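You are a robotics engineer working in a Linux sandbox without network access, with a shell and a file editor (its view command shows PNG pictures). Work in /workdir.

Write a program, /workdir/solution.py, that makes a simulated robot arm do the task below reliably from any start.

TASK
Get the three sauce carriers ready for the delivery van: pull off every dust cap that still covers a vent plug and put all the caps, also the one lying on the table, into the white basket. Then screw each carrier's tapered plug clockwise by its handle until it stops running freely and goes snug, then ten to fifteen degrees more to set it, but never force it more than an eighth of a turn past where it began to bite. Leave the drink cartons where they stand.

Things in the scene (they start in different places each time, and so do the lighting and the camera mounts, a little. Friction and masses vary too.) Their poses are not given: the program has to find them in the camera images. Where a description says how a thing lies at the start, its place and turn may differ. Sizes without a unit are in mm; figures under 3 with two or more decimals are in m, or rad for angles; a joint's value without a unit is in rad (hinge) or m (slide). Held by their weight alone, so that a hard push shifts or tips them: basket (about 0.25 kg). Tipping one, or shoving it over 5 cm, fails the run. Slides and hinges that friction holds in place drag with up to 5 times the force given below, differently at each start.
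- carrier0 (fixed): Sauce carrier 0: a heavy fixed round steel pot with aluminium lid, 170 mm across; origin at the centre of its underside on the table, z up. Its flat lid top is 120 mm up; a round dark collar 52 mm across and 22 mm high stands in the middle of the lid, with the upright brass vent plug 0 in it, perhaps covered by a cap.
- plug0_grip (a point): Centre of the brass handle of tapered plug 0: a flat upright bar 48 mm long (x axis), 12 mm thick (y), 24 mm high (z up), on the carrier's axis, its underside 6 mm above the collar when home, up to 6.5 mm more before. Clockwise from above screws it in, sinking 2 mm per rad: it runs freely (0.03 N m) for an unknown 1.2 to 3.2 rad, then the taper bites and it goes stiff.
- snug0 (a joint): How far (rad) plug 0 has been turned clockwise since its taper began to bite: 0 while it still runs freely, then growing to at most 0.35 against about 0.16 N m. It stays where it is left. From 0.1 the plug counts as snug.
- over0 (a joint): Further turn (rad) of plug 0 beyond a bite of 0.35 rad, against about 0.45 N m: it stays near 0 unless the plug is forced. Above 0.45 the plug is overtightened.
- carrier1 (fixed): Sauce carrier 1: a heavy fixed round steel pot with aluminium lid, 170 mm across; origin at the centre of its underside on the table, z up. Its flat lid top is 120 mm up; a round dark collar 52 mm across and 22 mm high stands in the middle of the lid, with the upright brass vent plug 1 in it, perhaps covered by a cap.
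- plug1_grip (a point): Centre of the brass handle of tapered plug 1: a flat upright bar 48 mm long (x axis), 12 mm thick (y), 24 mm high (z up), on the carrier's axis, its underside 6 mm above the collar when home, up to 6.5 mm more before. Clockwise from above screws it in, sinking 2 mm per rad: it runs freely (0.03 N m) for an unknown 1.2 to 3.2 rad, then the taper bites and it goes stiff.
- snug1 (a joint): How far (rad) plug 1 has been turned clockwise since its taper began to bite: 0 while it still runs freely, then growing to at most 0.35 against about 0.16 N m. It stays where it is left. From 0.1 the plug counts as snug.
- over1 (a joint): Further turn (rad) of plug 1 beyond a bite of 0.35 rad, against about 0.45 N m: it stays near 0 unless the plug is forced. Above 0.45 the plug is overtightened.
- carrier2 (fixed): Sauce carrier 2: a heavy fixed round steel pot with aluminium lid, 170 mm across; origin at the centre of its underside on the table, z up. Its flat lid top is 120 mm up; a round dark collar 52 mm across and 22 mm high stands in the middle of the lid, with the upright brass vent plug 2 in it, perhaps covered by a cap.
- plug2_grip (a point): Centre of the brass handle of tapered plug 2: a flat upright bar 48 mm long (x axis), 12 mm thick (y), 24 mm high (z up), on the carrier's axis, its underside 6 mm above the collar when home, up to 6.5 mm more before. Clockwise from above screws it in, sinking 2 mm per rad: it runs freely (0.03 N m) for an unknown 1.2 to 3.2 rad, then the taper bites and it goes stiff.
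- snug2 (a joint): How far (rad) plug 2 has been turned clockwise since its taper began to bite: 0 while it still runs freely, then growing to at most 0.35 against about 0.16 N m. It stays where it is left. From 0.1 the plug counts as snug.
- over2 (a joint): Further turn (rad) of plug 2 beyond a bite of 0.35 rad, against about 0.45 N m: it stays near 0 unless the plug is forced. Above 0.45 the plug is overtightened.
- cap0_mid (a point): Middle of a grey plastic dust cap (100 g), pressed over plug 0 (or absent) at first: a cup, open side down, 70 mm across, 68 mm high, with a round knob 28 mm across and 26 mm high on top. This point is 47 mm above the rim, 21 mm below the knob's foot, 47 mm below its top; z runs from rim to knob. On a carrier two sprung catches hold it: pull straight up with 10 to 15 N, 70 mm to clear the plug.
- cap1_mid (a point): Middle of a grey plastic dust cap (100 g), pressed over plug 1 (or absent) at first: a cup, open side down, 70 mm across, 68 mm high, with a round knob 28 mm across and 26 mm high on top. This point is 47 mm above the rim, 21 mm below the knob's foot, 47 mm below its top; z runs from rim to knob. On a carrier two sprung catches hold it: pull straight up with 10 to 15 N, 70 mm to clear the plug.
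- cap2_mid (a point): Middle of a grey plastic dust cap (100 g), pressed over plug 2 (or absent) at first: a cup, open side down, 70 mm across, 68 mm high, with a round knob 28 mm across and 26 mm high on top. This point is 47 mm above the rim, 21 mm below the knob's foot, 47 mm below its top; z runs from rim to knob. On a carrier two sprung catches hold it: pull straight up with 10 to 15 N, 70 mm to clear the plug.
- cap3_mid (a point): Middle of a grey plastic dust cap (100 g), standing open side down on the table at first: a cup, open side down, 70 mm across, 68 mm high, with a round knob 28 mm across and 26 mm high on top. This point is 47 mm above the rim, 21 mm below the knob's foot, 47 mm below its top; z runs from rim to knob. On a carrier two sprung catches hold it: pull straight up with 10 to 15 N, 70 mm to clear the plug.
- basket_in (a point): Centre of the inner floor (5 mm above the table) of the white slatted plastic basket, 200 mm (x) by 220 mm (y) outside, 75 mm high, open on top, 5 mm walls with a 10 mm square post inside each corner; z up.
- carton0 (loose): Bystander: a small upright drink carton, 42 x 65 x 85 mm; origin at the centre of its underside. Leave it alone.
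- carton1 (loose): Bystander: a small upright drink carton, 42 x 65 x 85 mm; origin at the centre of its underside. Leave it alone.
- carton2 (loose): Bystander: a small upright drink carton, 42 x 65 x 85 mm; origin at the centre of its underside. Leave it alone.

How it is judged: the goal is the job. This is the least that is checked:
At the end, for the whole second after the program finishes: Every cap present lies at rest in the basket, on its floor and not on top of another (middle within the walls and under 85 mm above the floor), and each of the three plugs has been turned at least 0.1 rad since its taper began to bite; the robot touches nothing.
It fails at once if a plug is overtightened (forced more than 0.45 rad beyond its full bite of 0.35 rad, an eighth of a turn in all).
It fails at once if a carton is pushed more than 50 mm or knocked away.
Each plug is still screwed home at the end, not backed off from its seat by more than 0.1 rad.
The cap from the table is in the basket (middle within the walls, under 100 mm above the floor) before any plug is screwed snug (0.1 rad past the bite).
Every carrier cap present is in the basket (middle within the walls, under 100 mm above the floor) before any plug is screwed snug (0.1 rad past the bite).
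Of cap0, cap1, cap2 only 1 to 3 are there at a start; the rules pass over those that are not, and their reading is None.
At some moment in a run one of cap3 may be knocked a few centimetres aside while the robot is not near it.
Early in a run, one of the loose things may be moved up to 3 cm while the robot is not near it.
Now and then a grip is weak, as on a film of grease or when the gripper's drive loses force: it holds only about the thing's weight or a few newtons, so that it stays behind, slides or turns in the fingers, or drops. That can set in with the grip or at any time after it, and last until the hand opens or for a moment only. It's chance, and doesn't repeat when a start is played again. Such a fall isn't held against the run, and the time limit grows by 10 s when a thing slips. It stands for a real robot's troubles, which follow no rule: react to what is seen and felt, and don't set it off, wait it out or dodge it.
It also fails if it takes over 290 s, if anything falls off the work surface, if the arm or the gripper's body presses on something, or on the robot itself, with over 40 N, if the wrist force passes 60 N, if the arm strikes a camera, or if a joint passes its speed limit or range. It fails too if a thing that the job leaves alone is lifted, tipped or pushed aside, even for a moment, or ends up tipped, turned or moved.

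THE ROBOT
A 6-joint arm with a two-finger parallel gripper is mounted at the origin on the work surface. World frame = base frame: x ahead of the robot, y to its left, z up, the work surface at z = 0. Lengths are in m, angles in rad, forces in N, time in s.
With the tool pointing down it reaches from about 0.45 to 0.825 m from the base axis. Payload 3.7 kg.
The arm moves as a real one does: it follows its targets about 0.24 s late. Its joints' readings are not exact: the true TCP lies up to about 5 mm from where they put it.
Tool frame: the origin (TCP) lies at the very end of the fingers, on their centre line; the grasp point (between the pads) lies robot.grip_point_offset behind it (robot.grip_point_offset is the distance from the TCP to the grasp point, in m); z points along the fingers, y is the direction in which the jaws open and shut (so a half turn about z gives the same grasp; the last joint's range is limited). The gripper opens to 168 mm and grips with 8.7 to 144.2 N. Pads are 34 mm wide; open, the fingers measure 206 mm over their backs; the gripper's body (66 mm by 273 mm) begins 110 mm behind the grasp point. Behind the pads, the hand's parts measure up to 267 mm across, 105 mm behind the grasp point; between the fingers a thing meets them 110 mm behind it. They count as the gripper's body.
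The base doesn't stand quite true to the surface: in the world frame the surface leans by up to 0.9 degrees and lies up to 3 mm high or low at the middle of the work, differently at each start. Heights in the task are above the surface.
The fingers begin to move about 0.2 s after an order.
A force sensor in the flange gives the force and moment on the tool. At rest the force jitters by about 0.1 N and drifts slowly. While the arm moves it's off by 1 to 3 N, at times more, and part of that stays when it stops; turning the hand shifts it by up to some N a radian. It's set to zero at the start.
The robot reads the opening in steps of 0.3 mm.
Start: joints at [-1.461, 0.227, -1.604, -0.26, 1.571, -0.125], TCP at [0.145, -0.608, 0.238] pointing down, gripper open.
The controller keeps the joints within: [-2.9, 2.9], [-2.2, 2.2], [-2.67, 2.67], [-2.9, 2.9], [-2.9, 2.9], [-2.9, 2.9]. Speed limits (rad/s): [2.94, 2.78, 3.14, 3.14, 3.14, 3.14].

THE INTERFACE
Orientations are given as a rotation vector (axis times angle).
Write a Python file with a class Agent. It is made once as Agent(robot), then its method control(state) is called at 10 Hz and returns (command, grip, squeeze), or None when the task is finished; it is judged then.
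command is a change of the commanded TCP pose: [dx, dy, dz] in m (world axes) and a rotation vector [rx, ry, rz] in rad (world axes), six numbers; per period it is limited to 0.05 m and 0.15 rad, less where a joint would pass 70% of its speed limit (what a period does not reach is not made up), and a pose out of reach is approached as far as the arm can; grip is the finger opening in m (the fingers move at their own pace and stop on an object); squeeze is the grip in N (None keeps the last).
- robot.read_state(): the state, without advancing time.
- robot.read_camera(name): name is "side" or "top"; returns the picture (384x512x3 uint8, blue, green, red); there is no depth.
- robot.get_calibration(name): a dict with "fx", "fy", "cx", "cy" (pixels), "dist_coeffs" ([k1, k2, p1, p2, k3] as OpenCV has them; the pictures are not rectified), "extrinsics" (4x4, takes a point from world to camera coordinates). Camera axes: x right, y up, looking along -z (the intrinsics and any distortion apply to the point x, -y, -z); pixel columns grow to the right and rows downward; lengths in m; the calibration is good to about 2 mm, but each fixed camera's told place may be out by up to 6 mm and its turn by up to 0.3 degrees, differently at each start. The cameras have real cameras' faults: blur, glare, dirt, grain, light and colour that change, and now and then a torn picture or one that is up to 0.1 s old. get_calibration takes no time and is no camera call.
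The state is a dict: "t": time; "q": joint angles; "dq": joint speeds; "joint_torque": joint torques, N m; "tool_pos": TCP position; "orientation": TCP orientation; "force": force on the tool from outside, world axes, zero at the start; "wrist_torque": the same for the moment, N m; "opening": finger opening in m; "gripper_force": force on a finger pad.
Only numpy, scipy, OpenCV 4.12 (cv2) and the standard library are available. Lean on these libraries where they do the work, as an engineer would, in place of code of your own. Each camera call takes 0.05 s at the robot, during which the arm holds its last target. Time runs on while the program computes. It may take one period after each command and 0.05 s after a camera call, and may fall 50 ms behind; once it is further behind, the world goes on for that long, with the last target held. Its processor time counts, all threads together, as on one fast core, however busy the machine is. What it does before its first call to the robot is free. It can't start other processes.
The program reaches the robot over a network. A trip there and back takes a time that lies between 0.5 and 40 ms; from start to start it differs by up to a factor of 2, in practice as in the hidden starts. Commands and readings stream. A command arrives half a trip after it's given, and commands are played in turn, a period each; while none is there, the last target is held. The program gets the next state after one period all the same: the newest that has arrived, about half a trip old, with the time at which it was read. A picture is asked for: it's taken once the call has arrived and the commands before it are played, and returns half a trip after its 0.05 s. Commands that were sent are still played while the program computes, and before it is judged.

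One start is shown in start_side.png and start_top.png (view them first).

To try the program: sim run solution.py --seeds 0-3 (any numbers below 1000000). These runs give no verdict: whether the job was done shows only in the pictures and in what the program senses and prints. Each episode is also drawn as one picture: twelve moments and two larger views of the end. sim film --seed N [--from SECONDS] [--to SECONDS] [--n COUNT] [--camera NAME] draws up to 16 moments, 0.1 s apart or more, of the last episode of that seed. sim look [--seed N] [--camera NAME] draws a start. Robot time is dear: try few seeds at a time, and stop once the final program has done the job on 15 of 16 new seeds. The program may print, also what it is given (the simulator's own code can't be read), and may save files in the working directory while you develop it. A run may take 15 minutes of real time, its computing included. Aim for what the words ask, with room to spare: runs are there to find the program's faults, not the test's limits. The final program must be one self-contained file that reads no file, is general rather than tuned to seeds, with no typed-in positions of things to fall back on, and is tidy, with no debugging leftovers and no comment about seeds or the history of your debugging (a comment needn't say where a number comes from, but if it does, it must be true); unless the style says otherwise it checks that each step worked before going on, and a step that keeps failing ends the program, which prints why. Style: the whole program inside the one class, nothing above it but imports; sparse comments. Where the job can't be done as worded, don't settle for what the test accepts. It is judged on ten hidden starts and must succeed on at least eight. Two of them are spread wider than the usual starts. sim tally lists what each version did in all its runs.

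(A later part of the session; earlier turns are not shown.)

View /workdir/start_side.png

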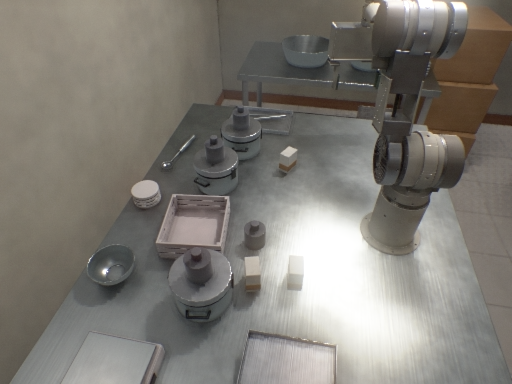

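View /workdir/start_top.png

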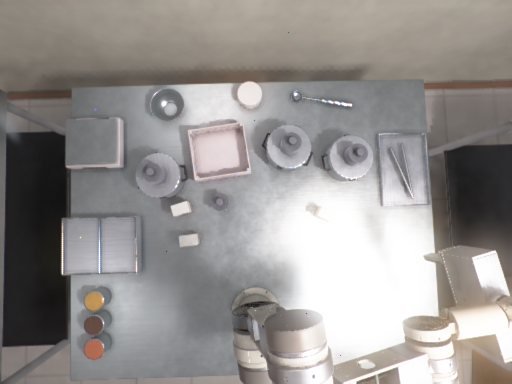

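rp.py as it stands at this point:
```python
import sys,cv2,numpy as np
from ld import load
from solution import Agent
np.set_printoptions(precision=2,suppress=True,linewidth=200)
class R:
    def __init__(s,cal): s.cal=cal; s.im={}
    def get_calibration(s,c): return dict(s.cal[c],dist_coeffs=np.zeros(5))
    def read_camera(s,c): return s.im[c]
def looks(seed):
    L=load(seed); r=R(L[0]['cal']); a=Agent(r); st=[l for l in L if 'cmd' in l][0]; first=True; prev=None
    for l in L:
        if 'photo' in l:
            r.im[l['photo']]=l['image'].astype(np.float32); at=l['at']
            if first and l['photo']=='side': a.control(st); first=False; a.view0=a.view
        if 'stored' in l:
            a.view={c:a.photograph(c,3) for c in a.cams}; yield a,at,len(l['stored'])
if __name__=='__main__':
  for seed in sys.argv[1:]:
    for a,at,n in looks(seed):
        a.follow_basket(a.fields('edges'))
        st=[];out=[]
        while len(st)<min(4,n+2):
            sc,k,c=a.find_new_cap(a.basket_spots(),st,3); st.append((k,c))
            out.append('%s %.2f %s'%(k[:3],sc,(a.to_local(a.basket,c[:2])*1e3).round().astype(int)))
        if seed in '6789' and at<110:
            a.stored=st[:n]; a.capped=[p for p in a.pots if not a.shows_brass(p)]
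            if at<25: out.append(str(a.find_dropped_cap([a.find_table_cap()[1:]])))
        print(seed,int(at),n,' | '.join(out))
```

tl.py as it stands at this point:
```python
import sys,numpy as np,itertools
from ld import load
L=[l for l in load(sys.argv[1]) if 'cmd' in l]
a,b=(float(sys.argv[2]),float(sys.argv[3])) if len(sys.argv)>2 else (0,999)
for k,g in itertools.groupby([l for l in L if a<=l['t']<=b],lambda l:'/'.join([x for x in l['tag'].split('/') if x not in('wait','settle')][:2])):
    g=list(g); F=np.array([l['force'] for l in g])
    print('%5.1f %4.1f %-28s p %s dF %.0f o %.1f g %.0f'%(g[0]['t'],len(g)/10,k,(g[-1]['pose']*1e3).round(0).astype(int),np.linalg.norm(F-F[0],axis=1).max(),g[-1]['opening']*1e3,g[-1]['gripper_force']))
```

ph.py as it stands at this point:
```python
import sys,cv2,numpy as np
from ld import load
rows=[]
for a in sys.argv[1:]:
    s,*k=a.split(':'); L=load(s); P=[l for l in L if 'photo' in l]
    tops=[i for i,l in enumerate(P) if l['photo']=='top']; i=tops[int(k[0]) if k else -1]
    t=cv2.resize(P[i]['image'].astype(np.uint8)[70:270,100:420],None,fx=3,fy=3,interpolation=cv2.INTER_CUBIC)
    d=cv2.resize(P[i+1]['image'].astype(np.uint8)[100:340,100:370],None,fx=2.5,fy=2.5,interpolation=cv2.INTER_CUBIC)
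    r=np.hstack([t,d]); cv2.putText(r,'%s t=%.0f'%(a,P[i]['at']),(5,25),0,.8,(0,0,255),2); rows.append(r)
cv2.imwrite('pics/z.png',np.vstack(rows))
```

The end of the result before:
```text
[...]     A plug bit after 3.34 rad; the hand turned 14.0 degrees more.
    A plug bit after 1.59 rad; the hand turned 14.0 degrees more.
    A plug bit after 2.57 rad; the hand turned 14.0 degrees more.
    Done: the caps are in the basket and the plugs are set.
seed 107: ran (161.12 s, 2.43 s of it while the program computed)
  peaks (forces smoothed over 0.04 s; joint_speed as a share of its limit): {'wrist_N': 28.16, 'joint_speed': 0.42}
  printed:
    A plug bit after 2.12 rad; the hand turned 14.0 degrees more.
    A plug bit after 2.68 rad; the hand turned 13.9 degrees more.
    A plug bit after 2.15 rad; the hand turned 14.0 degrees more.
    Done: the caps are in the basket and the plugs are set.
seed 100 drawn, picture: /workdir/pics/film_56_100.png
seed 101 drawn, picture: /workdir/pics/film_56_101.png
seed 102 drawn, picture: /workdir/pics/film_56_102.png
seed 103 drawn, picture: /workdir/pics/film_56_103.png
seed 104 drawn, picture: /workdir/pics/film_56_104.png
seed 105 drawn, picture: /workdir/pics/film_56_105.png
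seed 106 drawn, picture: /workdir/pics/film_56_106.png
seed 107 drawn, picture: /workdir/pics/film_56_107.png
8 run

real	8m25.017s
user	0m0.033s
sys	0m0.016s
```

```bash
cd /workdir; cat > mo.py <<'E'
import sys,cv2,glob,numpy as np
T=[]
for s in sys.argv[1:]:
    im=cv2.imread(sorted(glob.glob('pics/film_*_%s.png'%s),key=lambda f:int(f.split('_')[1]))[-1])
    a=cv2.resize(im[:225,:300],(600,450),interpolation=cv2.INTER_CUBIC)[110:410,110:390]; b=im[675:,600:][110:410,110:390]; c=im[675:,:600][70:370,110:490]
    r=np.hstack([a,b,c]); cv2.putText(r,s,(5,25),0,.8,(0,0,255),2); T.append(r)
cv2.imwrite('pics/z.png',np.vstack([np.hstack(T[i:i+2]) for i in range(0,len(T),2)]))
E
python3 mo.py 100 101 102 103 104 105 106 107
```

View /workdir/pics/z.png

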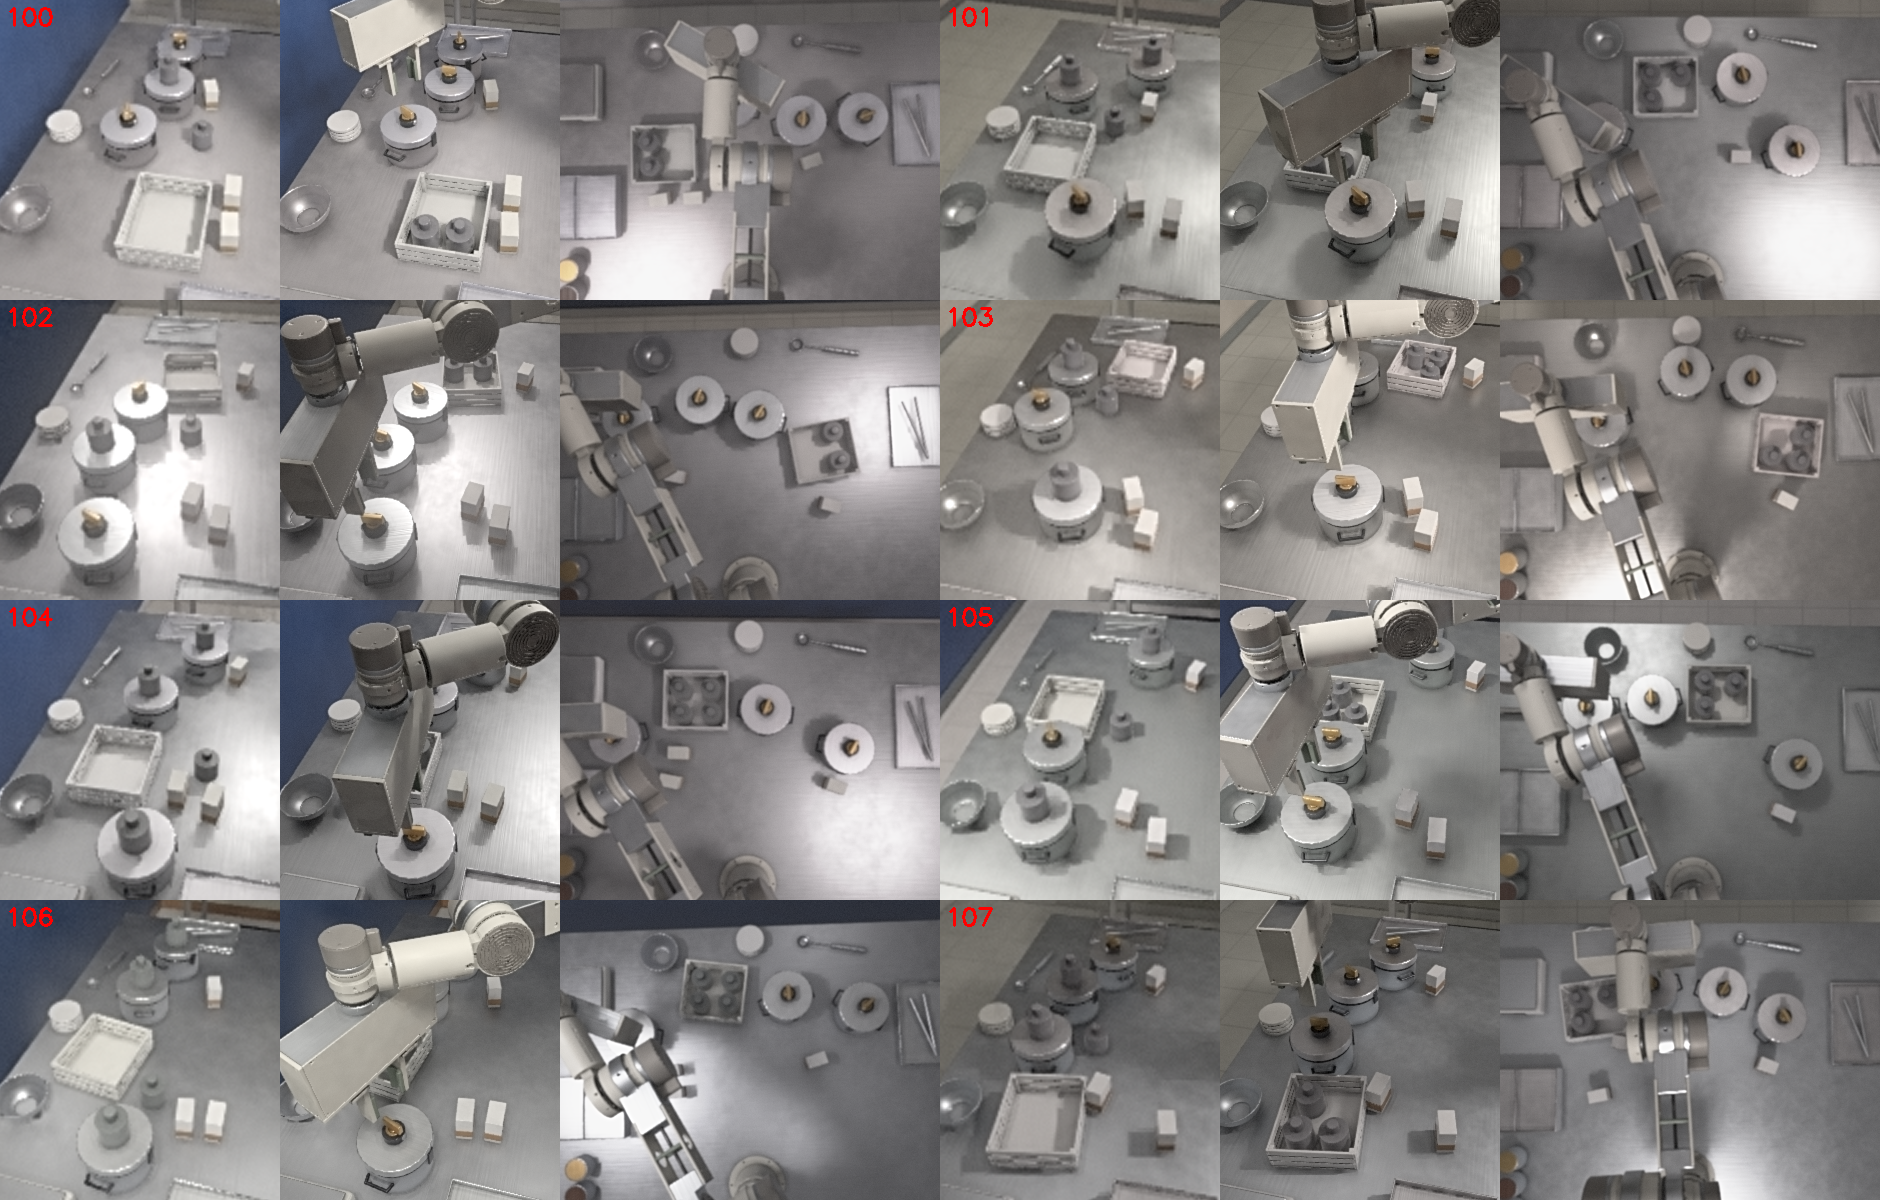

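```bash
cd /workdir; sim run solution.py --seeds 108-115 | grep -v drawn; python3 mo.py 108 109 110 111 112 113 114 115
```

View /workdir/pics/z.png

```text
seed 108: ran (130.93 s, 2.24 s of it while the program computed)
  peaks (forces smoothed over 0.04 s; joint_speed as a share of its limit): {'wrist_N': 29.59, 'joint_speed': 0.55}
  printed:
    A cap was missed or slipped; trying again.
    A plug bit after 1.34 rad; the hand turned 14.0 degrees more.
    A plug bit after 1.31 rad; the hand turned 13.9 degrees more.
    A plug bit after 2.99 rad; the hand turned 13.9 degrees more.
    Done: the caps are in the basket and the plugs are set.
seed 109: ran (167.77 s, 2.26 s of it while the program computed)
  peaks (forces smoothed over 0.04 s; joint_speed as a share of its limit): {'wrist_N': 21.15, 'joint_speed': 0.54}
  printed:
    The grip is weak; gripping again.
    Taking a new hold of the plug: the wrist is at its limit
    A plug bit after 2.78 rad; the hand turned 13.8 degrees more.
    A plug bit after 1.28 rad; the hand turned 14.0 degrees more.
    Taking a new hold of the plug: the wrist is at its limit
    A plug bit after 2.92 rad; the hand turned 13.9 degrees more.
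    Done: the caps are in the basket and the plugs are set.
seed 110: ran (153.07 s, 1.96 s of it while the program computed)
  peaks (forces smoothed over 0.04 s; joint_speed as a share of its limit): {'wrist_N': 25.72, 'joint_speed': 0.54}
  printed:
    A plug bit after 1.77 rad; the hand turned 14.0 degrees more.
    A plug bit after 1.56 rad; the hand turned 14.0 degrees more.
    A plug bit after 2.19 rad; the hand turned 14.0 degrees more.
    Done: the caps are in the basket and the plugs are set.
seed 111: ran (131.35 s, 1.5 s of it while the program computed)
  peaks (forces smoothed over 0.04 s; joint_speed as a share of its limit): {'wrist_N': 22.96, 'joint_speed': 0.42}
  printed:
    The grip is weak; gripping again.
    A plug bit after 2.89 rad; the hand turned 14.0 degrees more.
    A plug bit after 1.63 rad; the hand turned 14.0 degrees more.
    A plug bit after 2.71 rad; the hand turned 14.0 degrees more.
    Done: the caps are in the basket and the plugs are set.
seed 112: ran (178.12 s, 1.71 s of it while the program computed)
  peaks (forces smoothed over 0.04 s; joint_speed as a share of its limit): {'wrist_N': 30.56, 'joint_speed': 0.45}
  printed:
    A plug bit after 2.12 rad; the hand turned 13.9 degrees more.
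    A plug bit after 2.43 rad; the hand turned 14.0 degrees more.
    A plug bit after 1.77 rad; the hand turned 13.9 degrees more.
    Done: the caps are in the basket and the plugs are set.
seed 113: ran (189.08 s, 2.84 s of it while the program computed)
  peaks (forces smoothed over 0.04 s; joint_speed as a share of its limit): {'wrist_N': 27.08, 'joint_speed': 0.53}
  printed:
    A plug bit after 2.26 rad; the hand turned 13.9 degrees more.
    A plug bit after 2.64 rad; the hand turned 14.0 degrees more.
    Taking a new hold of the plug: the wrist is at its limit
    A plug bit after 3.20 rad; the hand turned 14.0 degrees more.
    Done: the caps are in the basket and the plugs are set.
seed 114: ran (135.74 s, 2.05 s of it while the program computed)
  peaks (forces smoothed over 0.04 s; joint_speed as a share of its limit): {'wrist_N': 28.26, 'joint_speed': 0.47}
  printed:
    Taking a new hold of the plug: the wrist is at its limit
    A plug bit after 2.42 rad; the hand turned 14.0 degrees more.
    A plug bit after 2.36 rad; the hand turned 14.0 degrees more.
    A plug bit after 1.73 rad; the hand turned 13.9 degrees more.
    Done: the caps are in the basket and the plugs are set.
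seed 115: ran (170.32 s, 2.28 s of it while the program computed)
  peaks (forces smoothed over 0.04 s; joint_speed as a share of its limit): {'wrist_N': 29.01, 'joint_speed': 0.42}
  printed:
    A plug bit after 1.42 rad; the hand turned 13.9 degrees more.
    A plug bit after 1.66 rad; the hand turned 14.0 degrees more.
    A plug bit after 1.87 rad; the hand turned 14.0 degrees more.
    Done: the caps are in the basket and the plugs are set.
8 run
```

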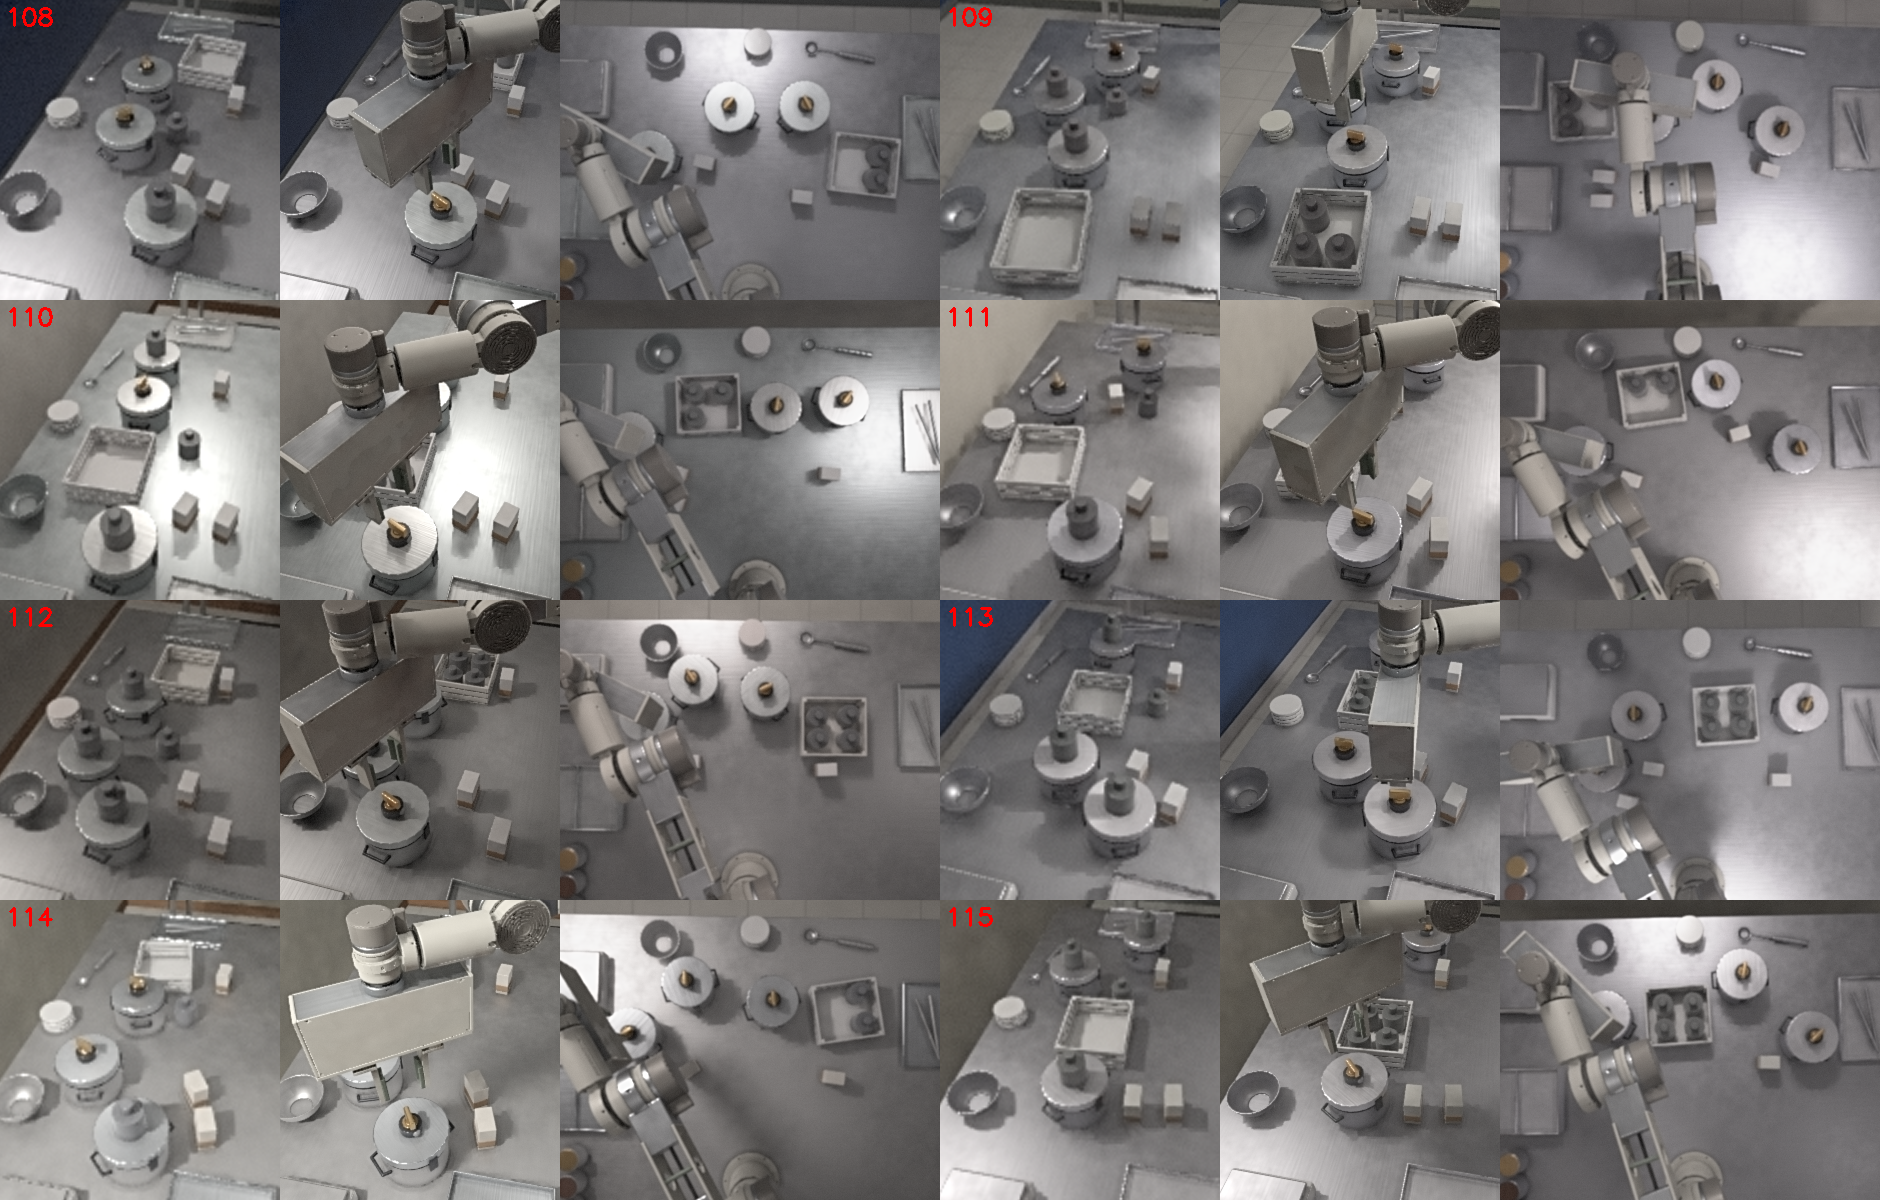

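```bash
cd /workdir; sim film --seed 108 --from 28 --to 50 --n 12 --camera side; sim tally | tail -15; grep -n "open(\|seed\|pickle\|#" solution.py; wc -l solution.py; awk 'length>125' solution.py
```

```text
picture: /workdir/pics/part_0_108.png
version 1, cap.py: 2 runs, on seeds 0-1; peak wrist force 0 N, highest fall 0 mm, largest shift of a thing to be left alone 0 mm
version 2, cap.py: 24 runs, on seeds 0-23; peak wrist force 0 N, highest fall 0 mm, largest shift of a thing to be left alone 0 mm
version 3, exp.py: 1 runs, on seeds 0; peak wrist force 61 N, highest fall 2 mm, largest shift of a thing to be left alone 0 mm
version 4, exp.py: 1 runs, on seeds 0; peak wrist force 22 N, highest fall 0 mm, largest shift of a thing to be left alone 0 mm
version 5, dev.py: 2 runs, on seeds 0-1; peak wrist force 3 N, highest fall 0 mm, largest shift of a thing to be left alone 0 mm
version 6, dev.py: 2 runs, on seeds 0-1; peak wrist force 45 N, highest fall 0 mm, largest shift of a thing to be left alone 3 mm
version 7, dev.py: 4 runs, on seeds 2-5; peak wrist force 51 N, highest fall 0 mm, largest shift of a thing to be left alone 0 mm
version 8, dev.py: 4 runs, on seeds 6-9; peak wrist force 49 N, highest fall 178 mm, largest shift of a thing to be left alone 0 mm
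version 9, dev.py: 4 runs, on seeds 6,8-10; peak wrist force 21 N, highest fall 157 mm, largest shift of a thing to be left alone 0 mm
version 10, dev.py: 4 runs, on seeds 11,18,21-22; peak wrist force 31 N, highest fall 0 mm, largest shift of a thing to be left alone 3 mm
version 11, solution.py as it stands: 16 runs, on seeds 100-115; peak wrist force 31 N, highest fall 1 mm, largest shift of a thing to be left alone 2 mm
18:    # How a cap can rest: elevation of its axis, height of the cup's centre.
22:    # The hand's turn past the bite; the give in the hold takes about a degree and a half of it.
24:    BITE_STEP, BITE_LEAST = 0.055, 0.115  # N m: above the free-running torque, and in all
25:    YIELD = 1e-5  # m per N and period: how the hand gives way while it turns a plug
55:    # ------------------------------------------------------------------ the job
139:        # Two pinches at right angles centre the hand on the knob.
210:            # The rim is passed slowly, in case the cap has shifted in the fingers.
268:        # The collar's two catches may add to its width.
272:        # The lowest part of the handle is skipped, as the thicker stem is there.
345:    # ------------------------------------------------------------------ planning
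463:    # ------------------------------------------------------------------ motion
569:    # ------------------------------------------------------------------ finding things
735:    # ------------------------------------------------------------------ matching outlines to pictures
863:    # ------------------------------------------------------------------ geometry
902 solution.py
```

```bash
cd /workdir; cat > rp3.py <<'E'
import sys,numpy as np
from rp import *
np.set_printoptions(precision=1,suppress=True,linewidth=200)
for seed in sys.argv[1:]:
    ref=None
    for a,at,n in looks(seed):
        f0={c:a.view0[c]['edges'] for c in a.cams}
        def fine(c,f):
            _,p=a.refine('carton',c,f,.008,.15); return a.refine('carton',p,f,.001,.02)[1]
        if ref is None: ref=[fine(c,f0) for c in a.cartons]; print(seed,[ (r[:2]*1e3).round() for r in ref])
        a.stored=[];sc,_,cap=a.find_table_cap()
        print(seed,int(at),[((fine(c,a.fields('edges'))-c)[[0,1,3]]*[1e3,1e3,57.3]) for c in ref],'cap %.2f'%sc,(cap[:2]*1e3).round())
E
for s in "1" "21" "0 22" "11 18"; do OMP_NUM_THREADS=1 python3 rp3.py $s > /tmp/c_${s// /}.txt & done; wait; cat /tmp/c_*; python3 tl.py 21 58 72
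```

View /workdir/pics/part_0_108.png

```text
0 [array([ 419., -194.]), array([413., 283.]), array([335., 329.])]
0 28 [array([0., 0., 0.]), array([0., 0., 0.]), array([0., 0., 0.])] cap 0.55 [538.  -9.]
0 57 [array([0., 0., 0.]), array([0., 0., 0.]), array([0., 0., 0.])] cap 0.56 [551. -57.]
0 82 [array([0., 0., 0.]), array([0., 0., 0.]), array([ 0.1, -0.2,  0.3])] cap 0.33 [ 451. -534.]
0 129 [array([ 0. , -0.3,  0. ]), array([0., 0., 0.]), array([ 0.1, -0.2,  0.3])] cap 0.32 [816. 304.]
0 141 [array([ 0. , -0.3,  0. ]), array([0., 0., 0.]), array([ 0.1, -0.2,  0.3])] cap 0.32 [816. 304.]
0 154 [array([ 0. , -0.3,  0. ]), array([0., 0., 0.]), array([ 0.1, -0.2,  0.3])] cap 0.32 [816. 304.]
22 [array([318., 316.]), array([ 423., -261.]), array([371., 207.])]
22 31 [array([0., 0., 0.]), array([ 0.2, -0.2,  1.3]), array([ 0. , -0.2,  0.3])] cap 0.58 [495.  53.]
22 59 [array([0., 0., 0.]), array([ 0.3, -0.4,  1.6]), array([ 0. , -0.2,  0.3])] cap 0.59 [495.  53.]
22 90 [array([0., 0., 0.]), array([ 0.2, -0.4,  1.6]), array([0., 0., 0.])] cap 0.58 [494.  52.]
22 114 [array([0., 0., 0.]), array([ 0.2, -0.2,  1.3]), array([ 0. , -0.2,  0.3])] cap 0.43 [ 441. -558.]
1 [array([ 440., -189.]), array([362., 292.]), array([298., 116.])]
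1 27 [array([0., 0., 0.]), array([0., 0., 0.]), array([0., 0., 0.])] cap 0.65 [458. -87.]
1 43 [array([ 1.2,  0.3, -1.7]), array([0., 0., 0.]), array([0., 0., 0.])] cap 0.67 [ 429. -120.]
1 70 [array([ 1.2,  0.3, -1.7]), array([0., 0., 0.]), array([0., 0., 0.])] cap 0.67 [ 429. -120.]
1 91 [array([ 0.7, -1.4, -2.7]), array([0., 0., 0.]), array([0., 0., 0.])] cap 0.35 [805. 310.]
1 140 [array([ 0.7, -1.4, -2.7]), array([0., 0., 0.]), array([0., 0., 0.])] cap 0.35 [805. 310.]
1 153 [array([ 0.7, -1.4, -2.7]), array([0., 0., 0.]), array([0., 0., 0.])] cap 0.35 [804. 310.]
1 167 [array([ 0.7, -1.4, -2.7]), array([0., 0., 0.]), array([0., 0., 0.])] cap 0.35 [805. 310.]
11 [array([351., 330.]), array([391., 222.]), array([ 296., -255.])]
11 34 [array([-0.1,  0.1, -0.3]), array([-0.1,  0.3,  0.1]), array([0.2, 0.1, 0.3])] cap 0.83 [522.  94.]
11 62 [array([-0.2,  0. ,  0. ]), array([0., 0., 0.]), array([0.2, 0.1, 0.3])] cap 0.30 [ 854. -189.]
18 [array([466., 439.]), array([312., 213.]), array([ 412., -283.])]
18 31 [array([0., 0., 0.]), array([-0.3, -0.6,  1. ]), array([ 0. , -0.2,  0.3])] cap 0.55 [510. 147.]
18 56 [array([0., 0., 0.]), array([-0.3, -0.6,  1. ]), array([ 0.2, -0.2,  0.3])] cap 0.35 [ 441. -546.]
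21 [array([ 406., -227.]), array([336., 323.]), array([401., 243.])]
21 30 [array([0., 0., 0.]), array([-0.5, -0.2,  0.3]), array([0.5, 0.3, 0.8])] cap 0.58 [ 412. -114.]
21 59 [array([ 0.9, -1.6,  0.9]), array([-0.4, -0.1,  0.9]), array([0., 0., 0.])] cap 0.52 [ 371. -166.]
21 83 [array([ 0.4, -3. ,  2.1]), array([-0.5, -0.3,  0.3]), array([ 0. , -0.3,  0.1])] cap 0.29 [ 444. -556.]
 58.0  1.1 look/move                    p [  206  -594   261 -1226] dF 3 o 39.5 g 0
 59.1  2.1 pick_cap/travel              p [ 369 -174  262 -921] dF 3 o 58.1 g 0
 62.8  5.4 pick_cap/touch               p [ 367 -167   77 -916] dF 14 o 58.1 g 0
 68.5  1.0 pick_cap/grasp               p [ 368 -167   78 -916] dF 1 o 27.4 g 40
 69.5  0.5 pick_cap/rise                p [ 367 -167   86 -916] dF 2 o 27.4 g 40
 70.0  0.9 store_cap/rise               p [ 369 -168  185 -916] dF 2 o 27.4 g 40
 70.9  1.2 store_cap/move               p [ 505 -135  226 -867] dF 2 o 27.4 g 40
```

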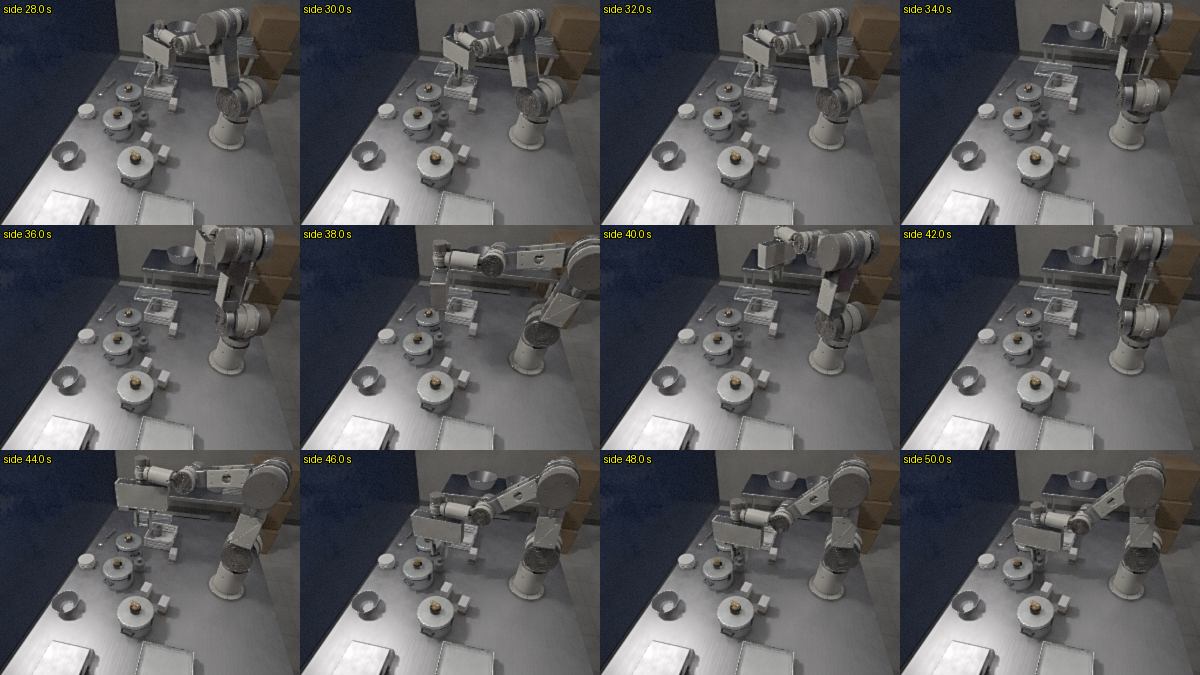

